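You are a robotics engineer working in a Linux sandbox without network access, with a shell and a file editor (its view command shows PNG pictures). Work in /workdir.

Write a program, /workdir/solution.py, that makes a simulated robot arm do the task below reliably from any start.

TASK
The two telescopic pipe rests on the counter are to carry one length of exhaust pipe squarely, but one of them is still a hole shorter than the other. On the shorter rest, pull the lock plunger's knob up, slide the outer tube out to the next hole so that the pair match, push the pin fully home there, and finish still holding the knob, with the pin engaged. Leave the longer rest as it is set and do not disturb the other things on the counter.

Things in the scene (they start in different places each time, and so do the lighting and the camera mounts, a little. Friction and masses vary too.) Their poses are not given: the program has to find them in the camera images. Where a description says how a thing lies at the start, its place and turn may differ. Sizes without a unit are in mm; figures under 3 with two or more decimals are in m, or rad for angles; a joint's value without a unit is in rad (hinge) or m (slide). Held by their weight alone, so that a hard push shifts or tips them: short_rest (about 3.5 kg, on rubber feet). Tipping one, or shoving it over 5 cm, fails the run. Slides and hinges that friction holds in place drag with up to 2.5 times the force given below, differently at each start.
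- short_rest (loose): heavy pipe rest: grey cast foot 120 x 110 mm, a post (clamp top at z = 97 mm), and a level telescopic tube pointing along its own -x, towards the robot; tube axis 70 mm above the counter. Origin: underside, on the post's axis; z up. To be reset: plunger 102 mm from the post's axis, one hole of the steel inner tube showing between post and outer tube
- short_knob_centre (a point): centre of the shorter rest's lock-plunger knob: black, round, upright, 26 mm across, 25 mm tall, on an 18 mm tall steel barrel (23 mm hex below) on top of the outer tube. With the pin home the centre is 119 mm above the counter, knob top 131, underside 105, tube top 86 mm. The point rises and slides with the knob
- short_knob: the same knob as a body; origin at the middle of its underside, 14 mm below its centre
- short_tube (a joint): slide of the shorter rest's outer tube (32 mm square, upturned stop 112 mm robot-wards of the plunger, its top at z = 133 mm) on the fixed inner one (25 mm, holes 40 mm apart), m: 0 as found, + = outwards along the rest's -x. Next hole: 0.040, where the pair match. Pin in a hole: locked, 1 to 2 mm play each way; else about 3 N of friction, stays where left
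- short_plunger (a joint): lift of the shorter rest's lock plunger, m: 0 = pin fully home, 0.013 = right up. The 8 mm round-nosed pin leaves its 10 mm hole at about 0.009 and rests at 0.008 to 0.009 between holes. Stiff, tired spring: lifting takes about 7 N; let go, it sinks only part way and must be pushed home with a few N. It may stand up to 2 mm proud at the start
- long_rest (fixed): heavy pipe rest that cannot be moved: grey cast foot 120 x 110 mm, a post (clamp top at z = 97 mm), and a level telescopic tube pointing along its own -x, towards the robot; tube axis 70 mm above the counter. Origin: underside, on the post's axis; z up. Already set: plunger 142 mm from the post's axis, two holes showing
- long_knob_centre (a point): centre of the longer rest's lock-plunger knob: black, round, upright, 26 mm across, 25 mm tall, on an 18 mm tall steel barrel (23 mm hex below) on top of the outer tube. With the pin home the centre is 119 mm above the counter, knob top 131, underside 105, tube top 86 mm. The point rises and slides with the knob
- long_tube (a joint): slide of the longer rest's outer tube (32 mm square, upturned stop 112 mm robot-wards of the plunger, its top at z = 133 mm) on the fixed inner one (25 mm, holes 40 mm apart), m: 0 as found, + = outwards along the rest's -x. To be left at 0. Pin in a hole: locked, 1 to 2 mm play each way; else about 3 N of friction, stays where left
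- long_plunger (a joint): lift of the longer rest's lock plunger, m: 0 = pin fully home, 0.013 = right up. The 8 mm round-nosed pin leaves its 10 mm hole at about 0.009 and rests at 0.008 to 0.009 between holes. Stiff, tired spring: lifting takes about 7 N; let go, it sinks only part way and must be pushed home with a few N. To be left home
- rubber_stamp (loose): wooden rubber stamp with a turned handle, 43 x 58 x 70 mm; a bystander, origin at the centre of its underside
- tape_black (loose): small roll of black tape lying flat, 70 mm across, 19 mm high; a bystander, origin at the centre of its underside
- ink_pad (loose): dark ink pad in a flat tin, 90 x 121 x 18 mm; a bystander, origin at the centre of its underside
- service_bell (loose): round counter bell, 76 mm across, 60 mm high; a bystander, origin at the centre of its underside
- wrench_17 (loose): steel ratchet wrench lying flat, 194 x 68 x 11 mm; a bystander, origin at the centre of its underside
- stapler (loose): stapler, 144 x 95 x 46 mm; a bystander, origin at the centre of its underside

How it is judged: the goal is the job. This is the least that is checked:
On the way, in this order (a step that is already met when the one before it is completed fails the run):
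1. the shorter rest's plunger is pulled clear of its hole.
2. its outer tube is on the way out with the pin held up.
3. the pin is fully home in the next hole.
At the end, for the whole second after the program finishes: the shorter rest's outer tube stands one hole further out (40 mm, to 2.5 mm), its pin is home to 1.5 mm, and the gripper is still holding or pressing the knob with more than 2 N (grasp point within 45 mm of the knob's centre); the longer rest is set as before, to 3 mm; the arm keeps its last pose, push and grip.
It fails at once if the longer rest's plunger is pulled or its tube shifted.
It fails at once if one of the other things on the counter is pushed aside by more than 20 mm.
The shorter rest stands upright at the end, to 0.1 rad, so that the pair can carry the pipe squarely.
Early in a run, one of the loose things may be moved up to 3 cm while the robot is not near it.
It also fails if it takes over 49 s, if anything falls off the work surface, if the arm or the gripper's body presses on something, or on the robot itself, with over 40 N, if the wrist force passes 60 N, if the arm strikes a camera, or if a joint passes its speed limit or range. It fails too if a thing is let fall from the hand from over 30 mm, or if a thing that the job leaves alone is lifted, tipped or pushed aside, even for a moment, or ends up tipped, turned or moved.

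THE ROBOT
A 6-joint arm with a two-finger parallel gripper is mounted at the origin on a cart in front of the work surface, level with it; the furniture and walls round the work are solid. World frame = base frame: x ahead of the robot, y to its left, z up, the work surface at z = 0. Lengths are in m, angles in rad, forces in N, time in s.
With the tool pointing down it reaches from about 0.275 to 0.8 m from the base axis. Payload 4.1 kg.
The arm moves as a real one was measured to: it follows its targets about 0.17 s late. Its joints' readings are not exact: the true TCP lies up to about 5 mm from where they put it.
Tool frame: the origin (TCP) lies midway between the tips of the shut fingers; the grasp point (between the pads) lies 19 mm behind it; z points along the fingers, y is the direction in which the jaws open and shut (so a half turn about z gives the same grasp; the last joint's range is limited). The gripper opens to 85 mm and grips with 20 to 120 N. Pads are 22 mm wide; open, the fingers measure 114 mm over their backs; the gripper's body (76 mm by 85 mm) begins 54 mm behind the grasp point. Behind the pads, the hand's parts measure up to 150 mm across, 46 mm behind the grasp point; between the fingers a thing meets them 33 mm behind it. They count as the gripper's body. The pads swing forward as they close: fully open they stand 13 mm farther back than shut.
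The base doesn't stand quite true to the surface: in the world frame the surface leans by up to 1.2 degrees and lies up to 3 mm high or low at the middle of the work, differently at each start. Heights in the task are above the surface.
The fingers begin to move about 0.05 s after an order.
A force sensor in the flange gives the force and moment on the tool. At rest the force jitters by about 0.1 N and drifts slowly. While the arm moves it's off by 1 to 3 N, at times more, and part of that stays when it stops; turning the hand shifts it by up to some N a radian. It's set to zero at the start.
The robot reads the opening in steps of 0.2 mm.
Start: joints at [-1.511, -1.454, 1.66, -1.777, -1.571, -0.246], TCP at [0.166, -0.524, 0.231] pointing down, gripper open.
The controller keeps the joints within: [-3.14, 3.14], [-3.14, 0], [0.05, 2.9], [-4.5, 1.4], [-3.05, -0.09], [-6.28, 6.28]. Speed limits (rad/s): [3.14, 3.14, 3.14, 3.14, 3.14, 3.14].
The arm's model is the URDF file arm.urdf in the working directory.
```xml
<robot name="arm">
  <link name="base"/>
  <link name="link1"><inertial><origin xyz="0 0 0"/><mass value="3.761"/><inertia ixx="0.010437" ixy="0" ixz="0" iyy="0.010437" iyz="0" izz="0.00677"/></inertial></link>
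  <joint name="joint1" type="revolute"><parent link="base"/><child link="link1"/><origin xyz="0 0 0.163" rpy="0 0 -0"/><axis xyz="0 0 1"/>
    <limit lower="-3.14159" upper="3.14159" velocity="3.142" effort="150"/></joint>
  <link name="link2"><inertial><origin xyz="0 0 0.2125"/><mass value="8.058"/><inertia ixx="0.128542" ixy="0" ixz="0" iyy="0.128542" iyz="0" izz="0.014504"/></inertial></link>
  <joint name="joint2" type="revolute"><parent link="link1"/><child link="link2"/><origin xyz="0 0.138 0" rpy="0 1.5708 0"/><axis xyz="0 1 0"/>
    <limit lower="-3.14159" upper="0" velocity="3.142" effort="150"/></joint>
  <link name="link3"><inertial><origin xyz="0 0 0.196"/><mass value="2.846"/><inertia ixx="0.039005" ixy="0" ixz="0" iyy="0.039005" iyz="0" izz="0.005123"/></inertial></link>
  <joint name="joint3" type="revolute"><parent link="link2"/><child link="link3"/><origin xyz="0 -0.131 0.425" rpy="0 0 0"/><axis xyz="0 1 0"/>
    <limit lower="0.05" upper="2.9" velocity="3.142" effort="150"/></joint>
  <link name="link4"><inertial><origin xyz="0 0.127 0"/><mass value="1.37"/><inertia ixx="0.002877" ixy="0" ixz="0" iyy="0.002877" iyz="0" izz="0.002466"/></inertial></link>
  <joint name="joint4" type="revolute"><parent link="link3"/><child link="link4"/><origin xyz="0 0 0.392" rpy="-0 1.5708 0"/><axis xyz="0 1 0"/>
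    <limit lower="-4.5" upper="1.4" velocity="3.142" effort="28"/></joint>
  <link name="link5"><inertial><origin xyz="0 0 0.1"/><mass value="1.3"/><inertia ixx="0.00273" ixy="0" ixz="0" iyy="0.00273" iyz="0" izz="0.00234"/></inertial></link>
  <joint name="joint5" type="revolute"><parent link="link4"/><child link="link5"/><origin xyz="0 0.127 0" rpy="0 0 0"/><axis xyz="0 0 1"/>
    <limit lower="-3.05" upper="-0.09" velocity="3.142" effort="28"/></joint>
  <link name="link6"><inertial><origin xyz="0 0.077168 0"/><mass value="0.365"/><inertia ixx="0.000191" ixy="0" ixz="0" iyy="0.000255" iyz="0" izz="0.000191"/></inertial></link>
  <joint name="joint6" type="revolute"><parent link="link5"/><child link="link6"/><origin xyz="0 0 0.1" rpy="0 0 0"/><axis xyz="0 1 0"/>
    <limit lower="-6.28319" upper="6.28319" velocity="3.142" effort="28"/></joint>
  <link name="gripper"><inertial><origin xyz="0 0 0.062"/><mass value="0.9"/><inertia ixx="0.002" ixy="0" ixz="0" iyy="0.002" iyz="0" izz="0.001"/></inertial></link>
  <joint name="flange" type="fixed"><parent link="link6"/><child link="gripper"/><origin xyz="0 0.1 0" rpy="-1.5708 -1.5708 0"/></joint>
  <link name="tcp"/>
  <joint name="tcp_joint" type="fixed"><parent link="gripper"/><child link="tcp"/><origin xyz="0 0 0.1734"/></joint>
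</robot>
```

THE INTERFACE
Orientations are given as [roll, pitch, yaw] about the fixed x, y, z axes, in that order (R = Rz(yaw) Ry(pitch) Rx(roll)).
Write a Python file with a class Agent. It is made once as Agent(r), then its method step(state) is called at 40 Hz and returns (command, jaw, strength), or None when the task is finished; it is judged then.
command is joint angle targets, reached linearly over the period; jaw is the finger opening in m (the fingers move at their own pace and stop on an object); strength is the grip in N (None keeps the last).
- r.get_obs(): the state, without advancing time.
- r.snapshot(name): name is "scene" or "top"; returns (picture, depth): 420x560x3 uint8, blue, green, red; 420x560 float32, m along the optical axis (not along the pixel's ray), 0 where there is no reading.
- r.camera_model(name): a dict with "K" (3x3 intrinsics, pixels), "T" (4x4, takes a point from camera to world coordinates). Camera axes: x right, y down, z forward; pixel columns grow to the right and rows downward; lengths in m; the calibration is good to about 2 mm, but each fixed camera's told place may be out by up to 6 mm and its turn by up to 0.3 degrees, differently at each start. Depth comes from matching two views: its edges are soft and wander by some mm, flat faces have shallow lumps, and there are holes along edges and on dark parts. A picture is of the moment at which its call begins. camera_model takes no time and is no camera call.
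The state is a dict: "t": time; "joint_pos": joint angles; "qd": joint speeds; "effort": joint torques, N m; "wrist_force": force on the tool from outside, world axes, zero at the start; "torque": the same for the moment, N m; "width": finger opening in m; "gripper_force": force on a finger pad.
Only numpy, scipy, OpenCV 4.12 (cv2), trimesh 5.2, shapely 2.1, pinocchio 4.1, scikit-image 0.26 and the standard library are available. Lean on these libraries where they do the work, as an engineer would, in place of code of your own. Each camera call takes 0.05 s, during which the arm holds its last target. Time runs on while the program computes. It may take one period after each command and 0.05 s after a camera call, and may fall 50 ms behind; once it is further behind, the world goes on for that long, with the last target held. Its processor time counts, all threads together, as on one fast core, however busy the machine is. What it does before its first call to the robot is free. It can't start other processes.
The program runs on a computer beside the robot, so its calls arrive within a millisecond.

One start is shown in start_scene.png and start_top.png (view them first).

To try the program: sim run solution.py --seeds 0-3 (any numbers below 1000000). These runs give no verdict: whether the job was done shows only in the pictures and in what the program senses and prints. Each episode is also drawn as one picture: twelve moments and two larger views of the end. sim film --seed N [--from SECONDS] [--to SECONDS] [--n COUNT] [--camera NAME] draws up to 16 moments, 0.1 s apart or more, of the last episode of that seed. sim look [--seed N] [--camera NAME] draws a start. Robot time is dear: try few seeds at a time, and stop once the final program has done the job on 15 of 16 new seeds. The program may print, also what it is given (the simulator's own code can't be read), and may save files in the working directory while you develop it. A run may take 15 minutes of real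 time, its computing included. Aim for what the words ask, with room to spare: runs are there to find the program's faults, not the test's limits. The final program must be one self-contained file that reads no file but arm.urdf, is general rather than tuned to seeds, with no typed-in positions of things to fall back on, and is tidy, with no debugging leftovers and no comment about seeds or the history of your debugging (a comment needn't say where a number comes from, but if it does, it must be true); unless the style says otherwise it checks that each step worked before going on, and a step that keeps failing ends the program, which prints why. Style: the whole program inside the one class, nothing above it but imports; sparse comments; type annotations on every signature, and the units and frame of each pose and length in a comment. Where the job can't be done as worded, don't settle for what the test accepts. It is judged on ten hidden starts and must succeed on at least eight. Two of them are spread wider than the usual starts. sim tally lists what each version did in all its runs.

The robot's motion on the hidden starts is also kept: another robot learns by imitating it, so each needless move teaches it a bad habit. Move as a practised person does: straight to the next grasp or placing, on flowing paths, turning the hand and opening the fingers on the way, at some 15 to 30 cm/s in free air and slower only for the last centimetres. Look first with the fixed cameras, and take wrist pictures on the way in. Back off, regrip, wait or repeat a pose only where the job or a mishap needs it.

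View /workdir/start_scene.png

View /workdir/start_top.png

```bash
cd /workdir; ls -la; sim --help; sim run --help; sim look --help; sim film --help; nproc; python3 -V
```

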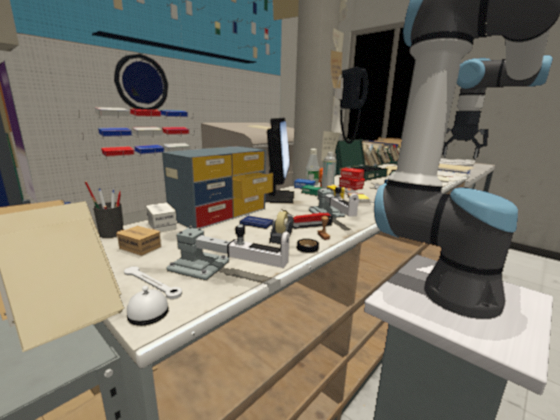

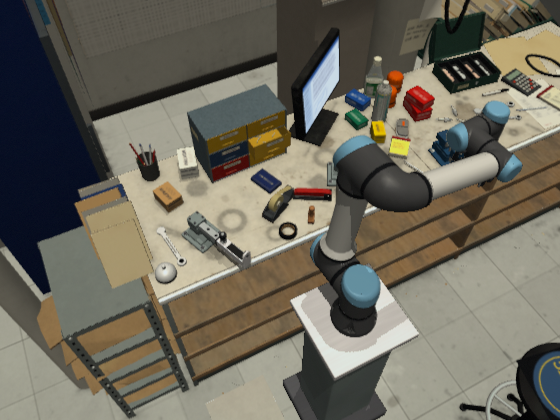

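```text
total 676
drwxr-xr-x  3 agent agent   4096 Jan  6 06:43 .
drwxr-xr-x 23 root  root    4096 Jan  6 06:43 ..
-rw-r--r--  1 agent agent   2853 Jan  1  1970 arm.urdf
drwxr-xr-x  2 agent agent   4096 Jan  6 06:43 pics
-rw-r--r--  1 agent agent 339401 Jan  1  1970 start_scene.png
-rw-r--r--  1 agent agent 332911 Jan  1  1970 start_top.png
usage: sim [-h] {run,look,film,tally} ...

positional arguments:
  {run,look,film,tally}

options:
  -h, --help            show this help message and exit
usage: sim run [-h] [--seeds SEEDS] [--film] program

positional arguments:
  program

options:
  -h, --help     show this help message and exit
  --seeds SEEDS
  --film
usage: sim look [-h] [--seed SEED] [--camera CAMERA]

options:
  -h, --help       show this help message and exit
  --seed SEED
  --camera CAMERA
usage: sim film [-h] [--seed SEED] [--from START] [--to STOP] [--n N]
                [--camera CAMERA]

options:
  -h, --help       show this help message and exit
  --seed SEED
  --from START
  --to STOP
  --n N
  --camera CAMERA
4
Python 3.13.15
```

```bash
cd /workdir; mkdir -p dev data; cat > dev/grab.py <<'E'
import numpy as np, pickle, time, os
class Agent:
    def __init__(s, r):
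        s.r=r
        d={}
        for n in ("scene","top"):
            d[n]=(r.snapshot(n), r.camera_model(n))
            print(n, d[n][1])
        d['obs']=r.get_obs()
        print(d['obs'])
        pickle.dump(d,open('/workdir/data/g%d.pkl'%len(os.listdir('/workdir/data')),'wb'))
    def step(s, st): return None
E
time sim run dev/grab.py --seeds 0; ls -la data pics; sim look --seed 1; sim tally
```

```text
seed 0: ran (1.4 s)
  peaks (forces smoothed over 0.04 s; joint_speed as a share of its limit): {'wrist_N': 0.02, 'joint_speed': 0.0}
  printed:
    scene {'K': array([[299.35248136,   0.        , 278.19200386],
           [  0.        , 299.35248136, 210.25038542],
           [  0.        ,   0.        ,   1.        ]]), 'T': array([[-0.78122473, -0.16853142,  0.60106995, -0.08569787],
           [-0.6234387 ,  0.25970725, -0.73747972,  0.69680191],
           [-0.03181372, -0.95086766, -0.30795873,  0.37954742],
           [ 0.        ,  0.        ,  0.        ,  1.        ]])}
    top {'K': array([[518.27640886,   0.        , 276.37659432],
           [  0.        , 518.27640886, 202.99433739],
           [  0.        ,   0.        ,   1.        ]]), 'T': array([[-0.42601922, -0.70931672,  0.56158474, -0.55963242],
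           [-0.90469747,  0.33776767, -0.25968343,  0.53402923],
           [-0.00548737, -0.61869443, -0.78561256,  1.58327117],
           [ 0.        ,  0.        ,  0.        ,  1.        ]])}
    {'t': 0.1, 'joint_pos': array([-1.5111  , -1.4535  ,  1.659996, -1.777296, -1.5708  , -0.246096]), 'qd': array([-0.00255466, -0.0041026 ,  0.00227491,  0.00154779, -0.00227584,
           -0.00075162]), 'effort': array([-1.20288234e-01, -2.76518283e+01, -2.27931577e+01, -2.57660396e+00,
           -3.56344875e-03,  4.13478646e-02]), 'wrist_force': array([-0.02279442, -0.22002642,  0.0682221 ]), 'torque': array([ 0.00491102, -0.0019367 ,  0.00411914]), 'gripper_force': 0.0, 'width': 0.085332}
1 run
data:
total 3228
drwxr-xr-x 2 agent agent    4096 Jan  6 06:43 .
drwxr-xr-x 5 agent agent    4096 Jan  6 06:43 ..
-rw-r--r-- 1 agent agent 3294206 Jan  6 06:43 g0.pkl

pics:
total 8
drwxr-xr-x 2 agent agent 4096 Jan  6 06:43 .
drwxr-xr-x 5 agent agent 4096 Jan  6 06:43 ..
picture: /workdir/pics/look_1.png
version 1, dev/grab.py: 1 runs, on seeds 0; peak wrist force 0 N, highest fall 0 mm, largest shift of a thing to be left alone 0 mm
The program as it stands hasn't run.

real	0m7.376s
user	0m0.025s
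sys	0m0.011s
```

```bash
cd /workdir; sim run dev/grab.py --seeds 1-7 | grep -v '^    ' ; cat > dev/view.py <<'E'
import numpy as np, pickle, cv2, sys
def cloud(d,n):
    (im,dep),m=d[n]; K,T=m['K'],m['T']
    v,u=np.mgrid[:420,:560]
    P=np.stack([(u-K[0,2])/K[0,0]*dep,(v-K[1,2])/K[1,1]*dep,dep],-1)@T[:3,:3].T+T[:3,3]
    return im,dep,P
if __name__=='__main__':
  rows=[]
  for i in range(8):
    d=pickle.load(open(f'data/g{i}.pkl','rb'))
    a=cv2.resize(d['scene'][0][0][160:330,110:400],None,fx=3,fy=3,interpolation=cv2.INTER_CUBIC)
    b=cv2.resize(d['top'][0][0][120:290,130:420],None,fx=3,fy=3,interpolation=cv2.INTER_CUBIC)
    rows.append(np.hstack([a,b]))
  cv2.imwrite('pics/a.png',np.vstack(rows[:4]));cv2.imwrite('pics/b.png',np.vstack(rows[4:]))
E
python3 dev/view.py; python3 -c "import matplotlib"
```

View /workdir/pics/a.png

View /workdir/pics/b.png

View /workdir/pics/look_1.png

```text
seed 1: ran (1.4 s)
  peaks (forces smoothed over 0.04 s; joint_speed as a share of its limit): {'wrist_N': 0.01, 'joint_speed': 0.0}
  printed:
seed 2: ran (1.4 s)
  peaks (forces smoothed over 0.04 s; joint_speed as a share of its limit): {'wrist_N': 0.02, 'joint_speed': 0.0}
  printed:
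seed 3: ran (1.4 s)
  peaks (forces smoothed over 0.04 s; joint_speed as a share of its limit): {'wrist_N': 0.02, 'joint_speed': 0.0}
  printed:
seed 4: ran (1.4 s)
  peaks (forces smoothed over 0.04 s; joint_speed as a share of its limit): {'wrist_N': 0.01, 'joint_speed': 0.0}
  printed:
seed 5: ran (1.4 s)
  peaks (forces smoothed over 0.04 s; joint_speed as a share of its limit): {'wrist_N': 0.02, 'joint_speed': 0.0}
  printed:
seed 6: ran (1.4 s)
  peaks (forces smoothed over 0.04 s; joint_speed as a share of its limit): {'wrist_N': 0.01, 'joint_speed': 0.0}
  printed:
seed 7: ran (1.4 s)
  peaks (forces smoothed over 0.04 s; joint_speed as a share of its limit): {'wrist_N': 0.02, 'joint_speed': 0.0}
  printed:
7 run
Traceback (most recent call last):
  File "<string>", line 1, in <module>
    import matplotlib
ModuleNotFoundError: No module named 'matplotlib'
```

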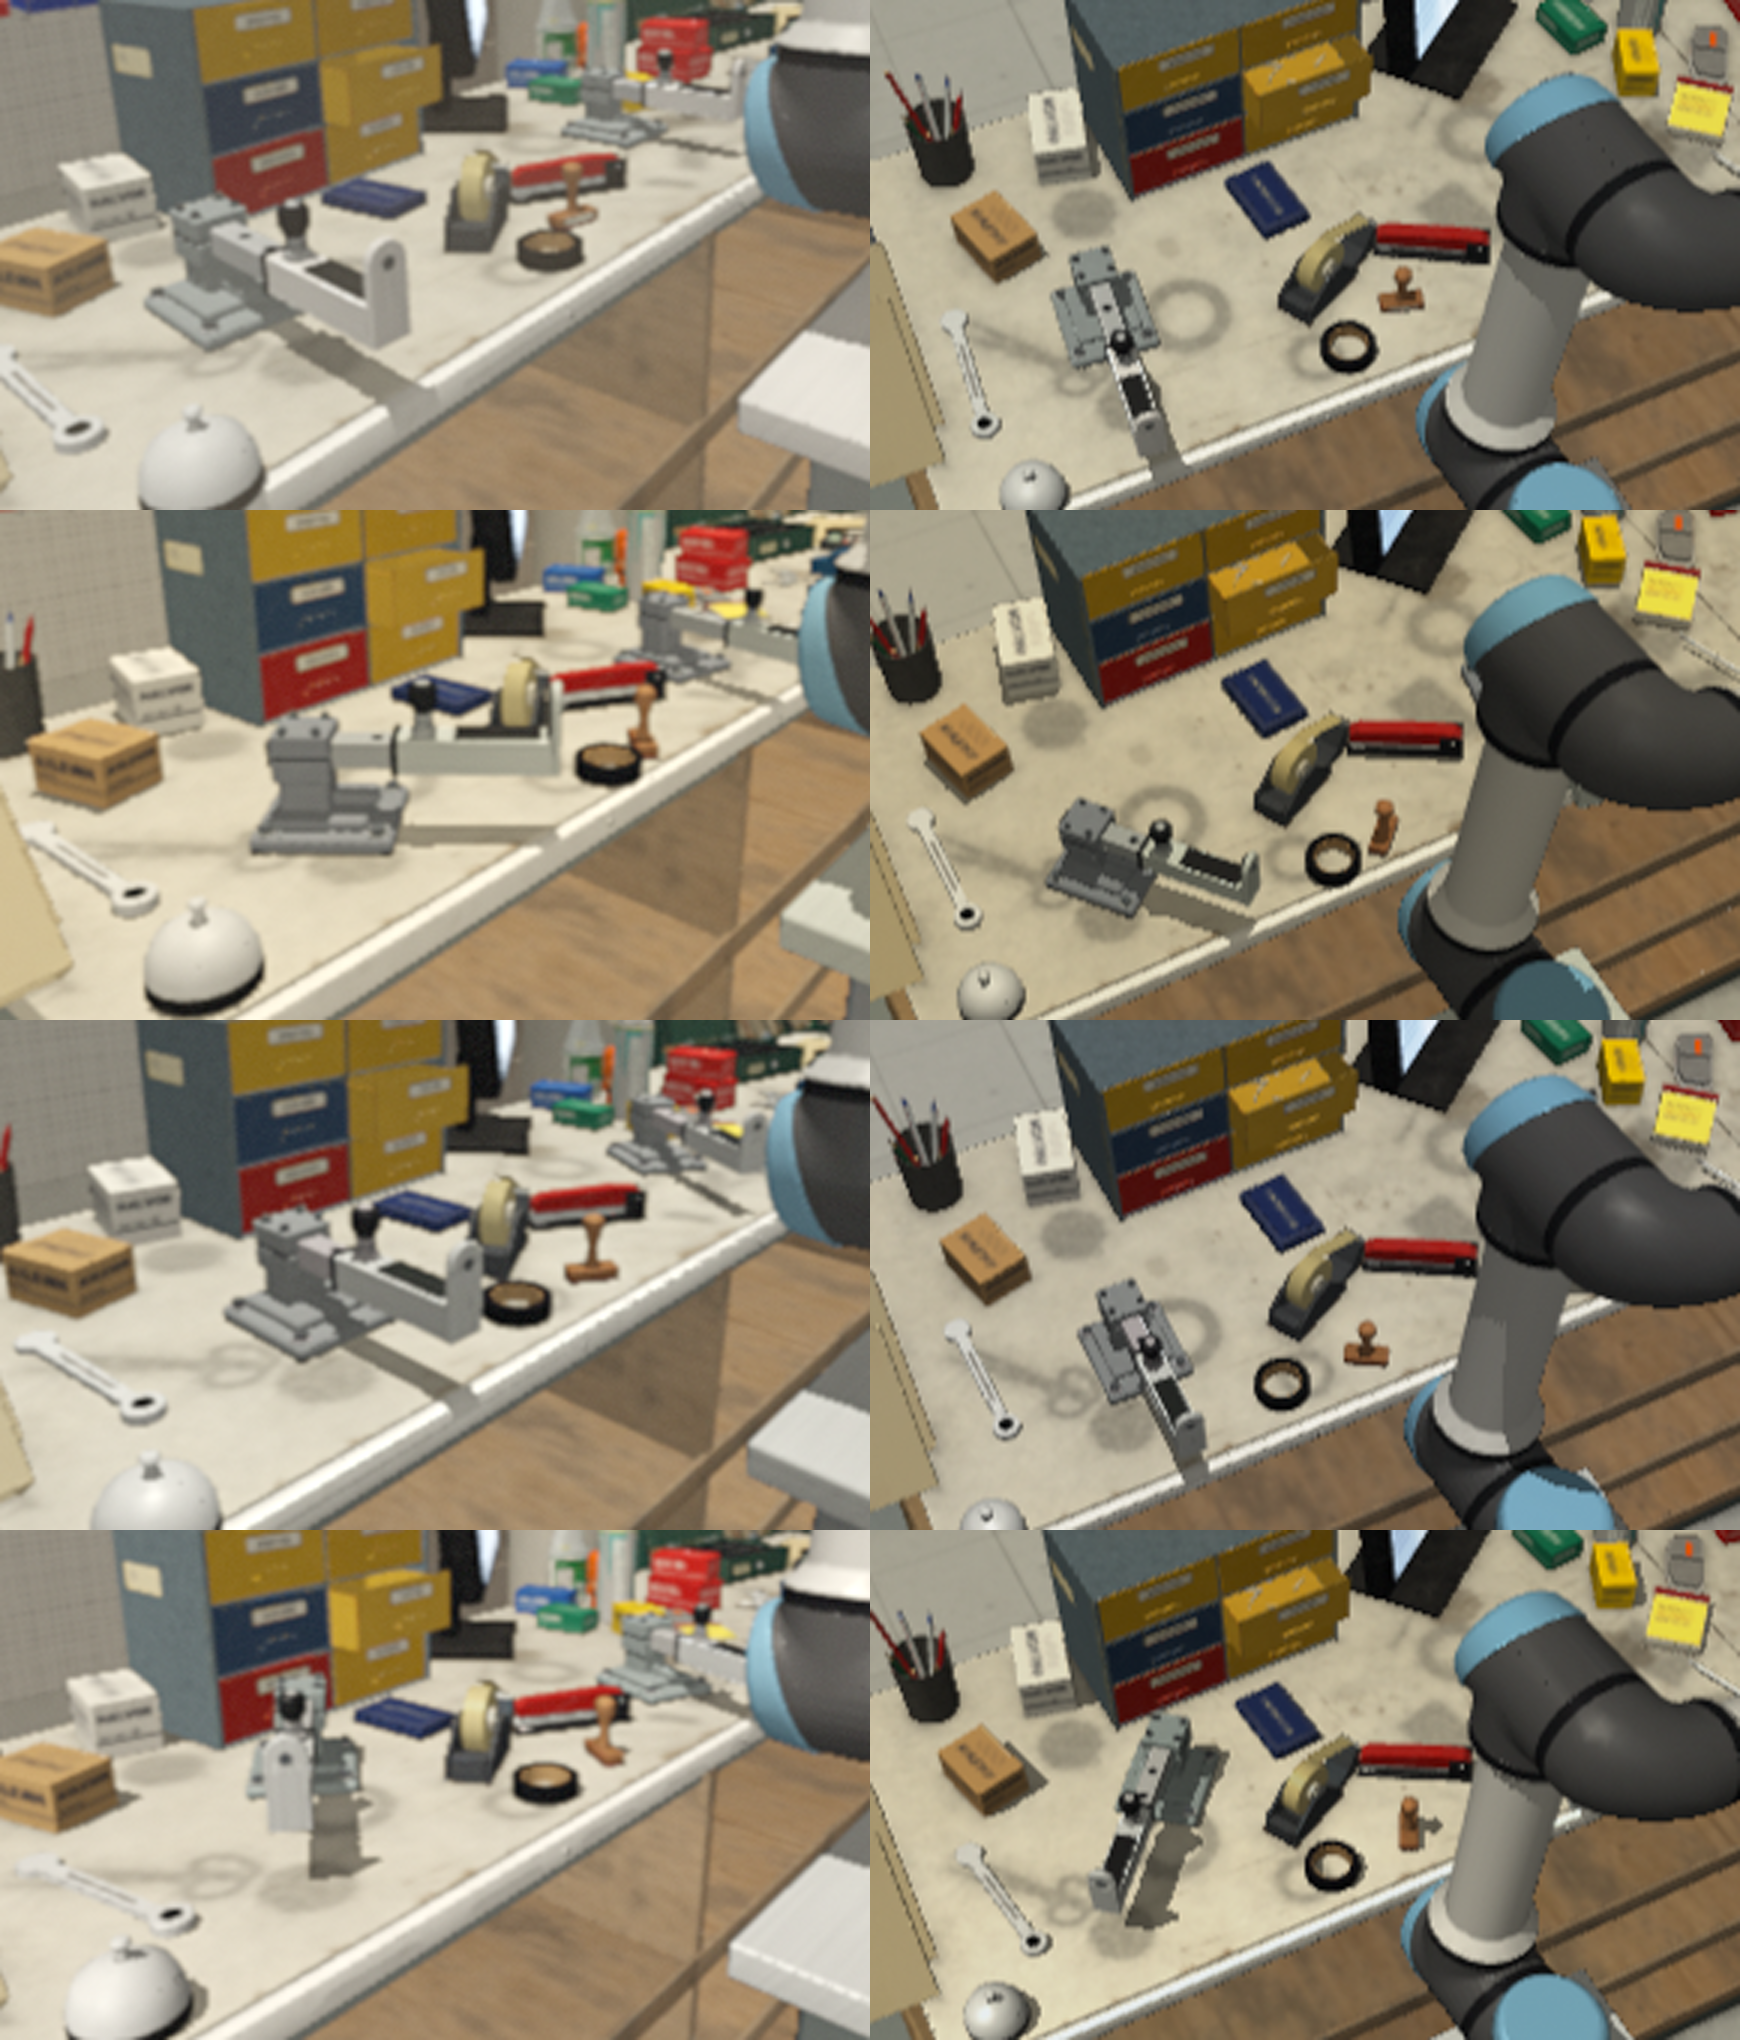

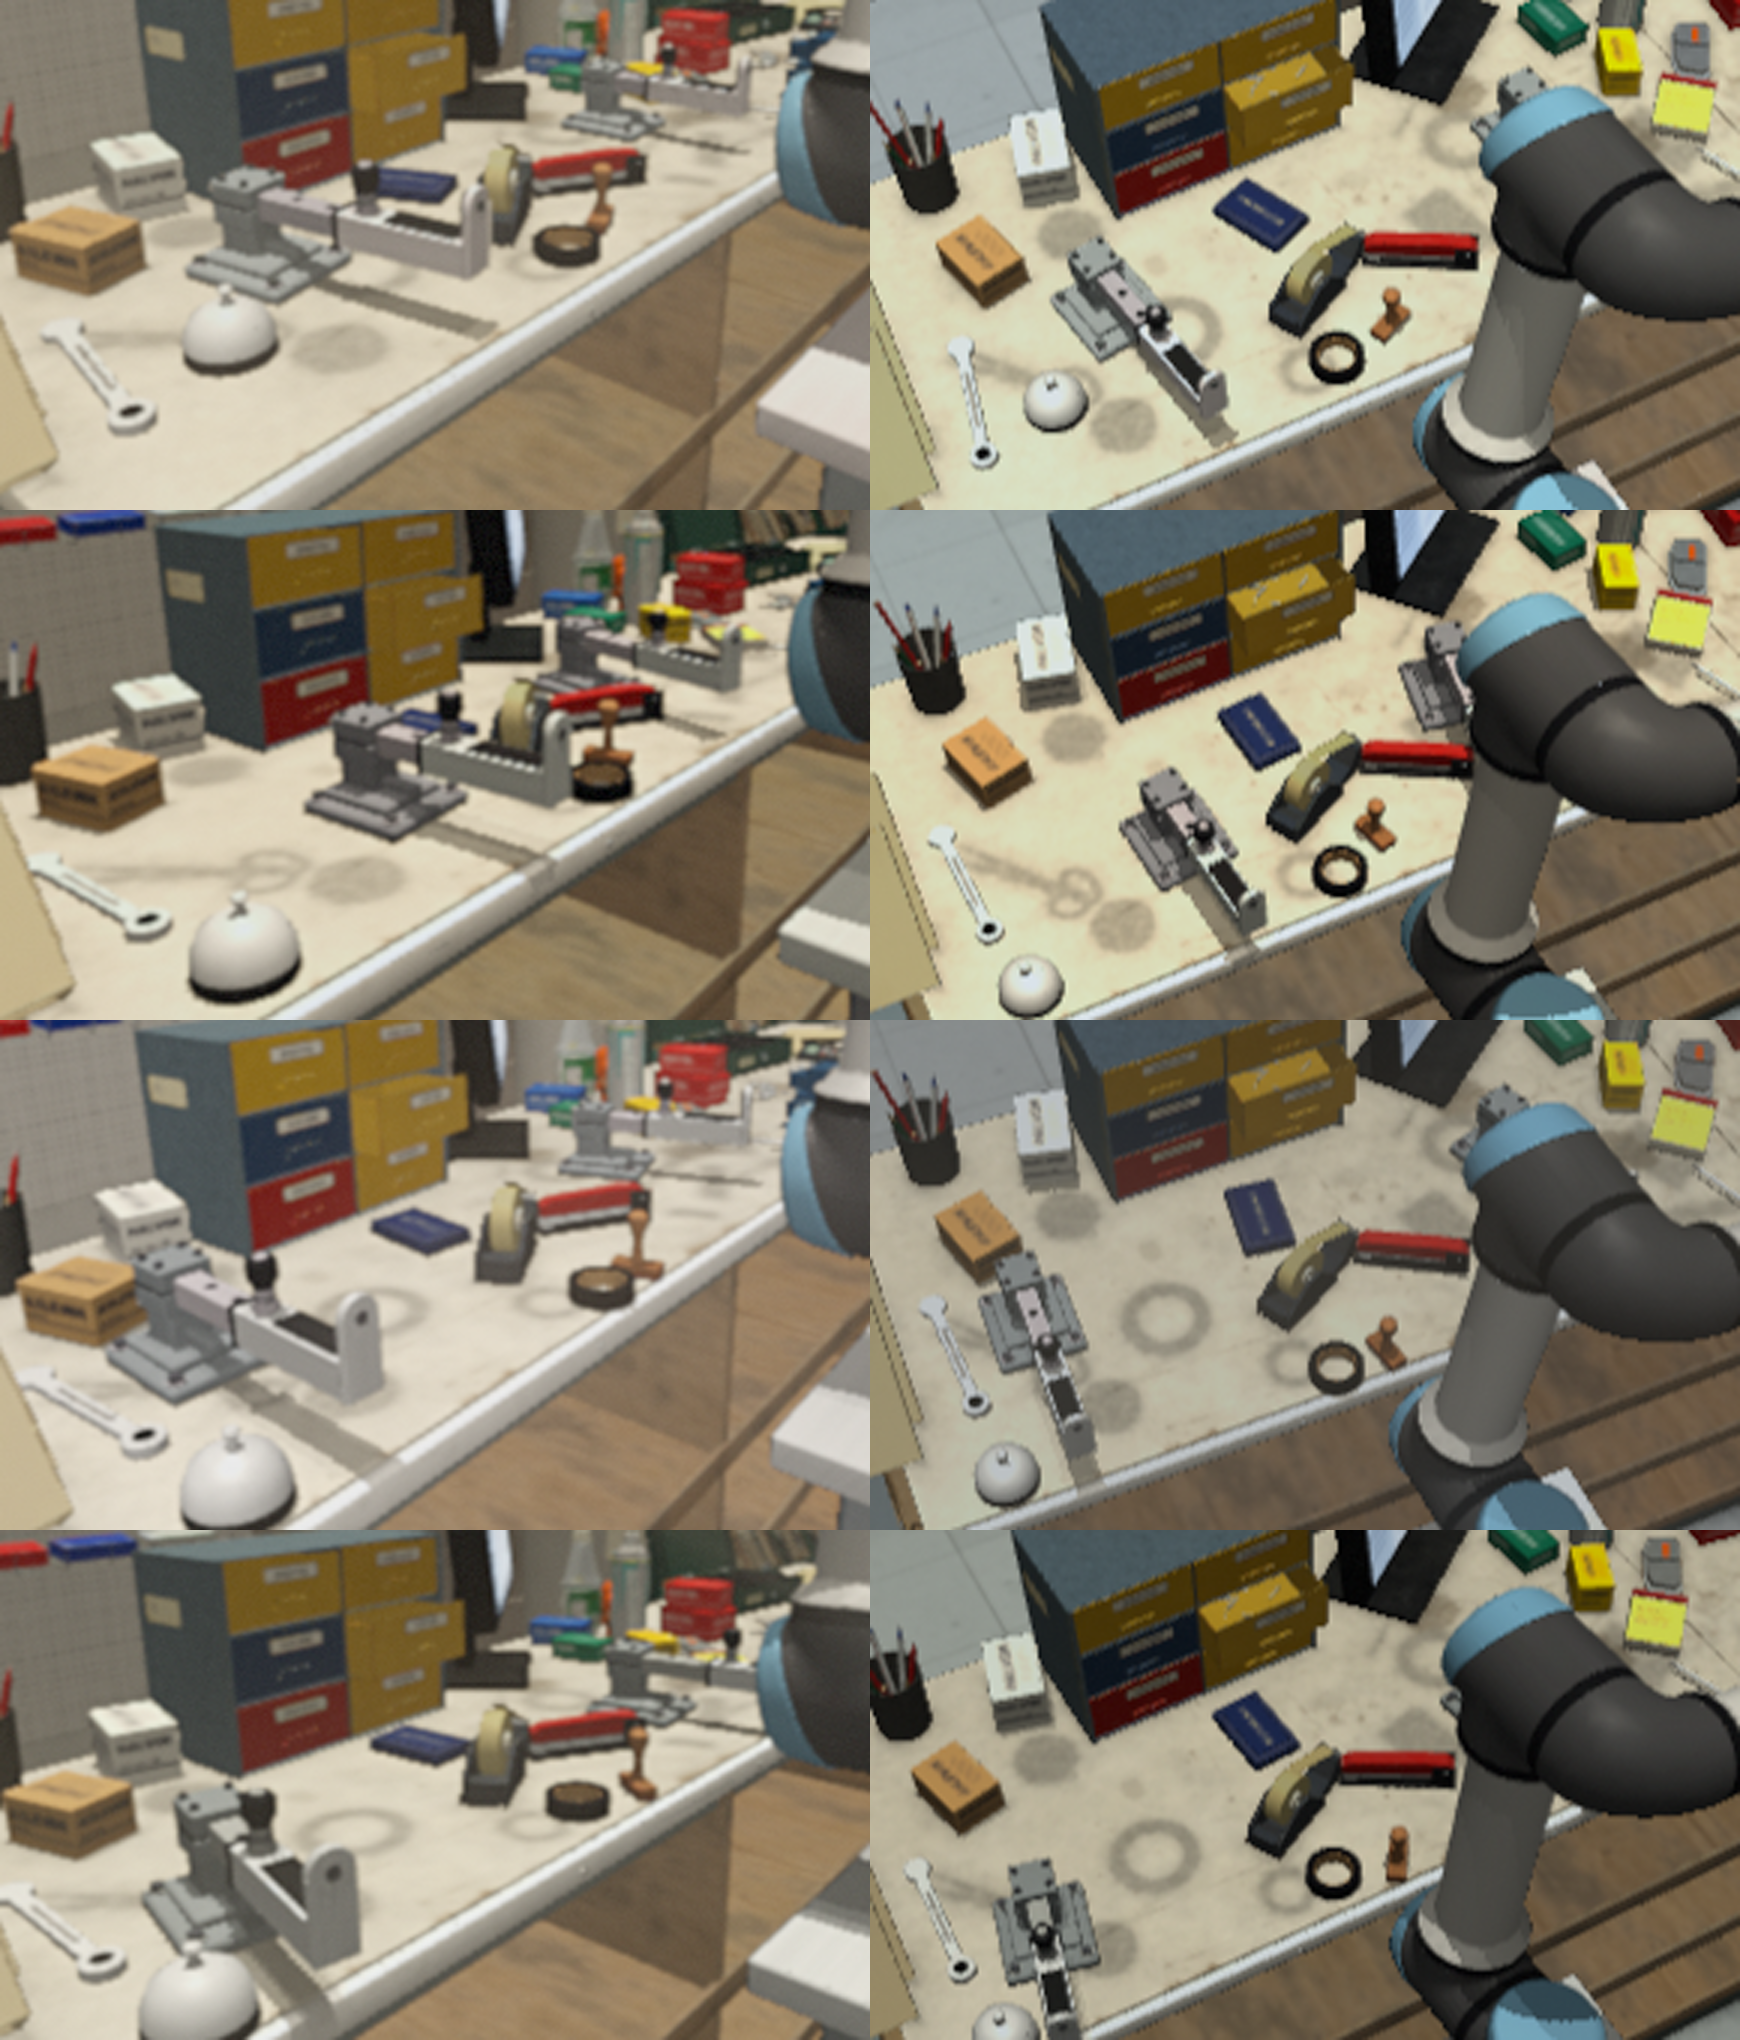

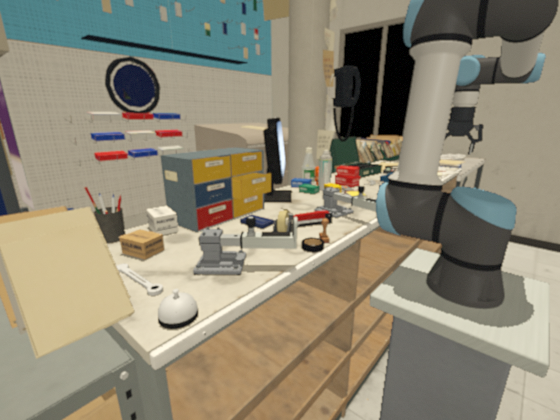

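```bash
cd /workdir; cat > dev/hm.py <<'E'
import sys; sys.path.insert(0,'dev')
from view import *
rows=[]
for i in map(int,sys.argv[1:]):
    d=pickle.load(open(f'data/g{i}.pkl','rb'))
    r=[]
    for n in('scene','top'):
        im,dep,P=cloud(d,n)
        m=(dep>0)&(P[...,2]>-.02)&(P[...,2]<.5)
        p=P[m]; p=p[np.argsort(p[:,2])]
        H=np.zeros((450,900,3),np.uint8)
        col=cv2.applyColorMap(np.clip((p[:,2]+.01)/.17*255,0,255).astype(np.uint8)[:,None],cv2.COLORMAP_TURBO)[:,0]
        u=((.65-p[:,1])*650).astype(int); v=((.9-p[:,0])*650).astype(int)
        ok=(u>=0)&(u<899)&(v>=0)&(v<449)
        for a in(0,1):
          for b in (0,1): H[v[ok]+a,u[ok]+b]=col[ok]
        r.append(H)
    rows.append(np.hstack(r))
cv2.imwrite('pics/a.png',np.vstack(rows))
d=pickle.load(open(f'data/g4.pkl','rb'))
r=[]
for n,s in(('scene',np.s_[160:330,110:400]),('top',np.s_[120:290,130:420])):
    im,dep,P=cloud(d,n)
    c=cv2.applyColorMap(np.clip((P[...,2]+.01)/.17*255,0,255).astype(np.uint8),cv2.COLORMAP_TURBO);c[dep==0]=0
    r.append(np.hstack([cv2.resize(x[s],None,fx=3,fy=3,interpolation=0) for x in (im,c)]))
cv2.imwrite('pics/b.png',np.vstack(r))
E
python3 dev/hm.py 0 3 4 7
```

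View /workdir/pics/a.png

View /workdir/pics/b.png

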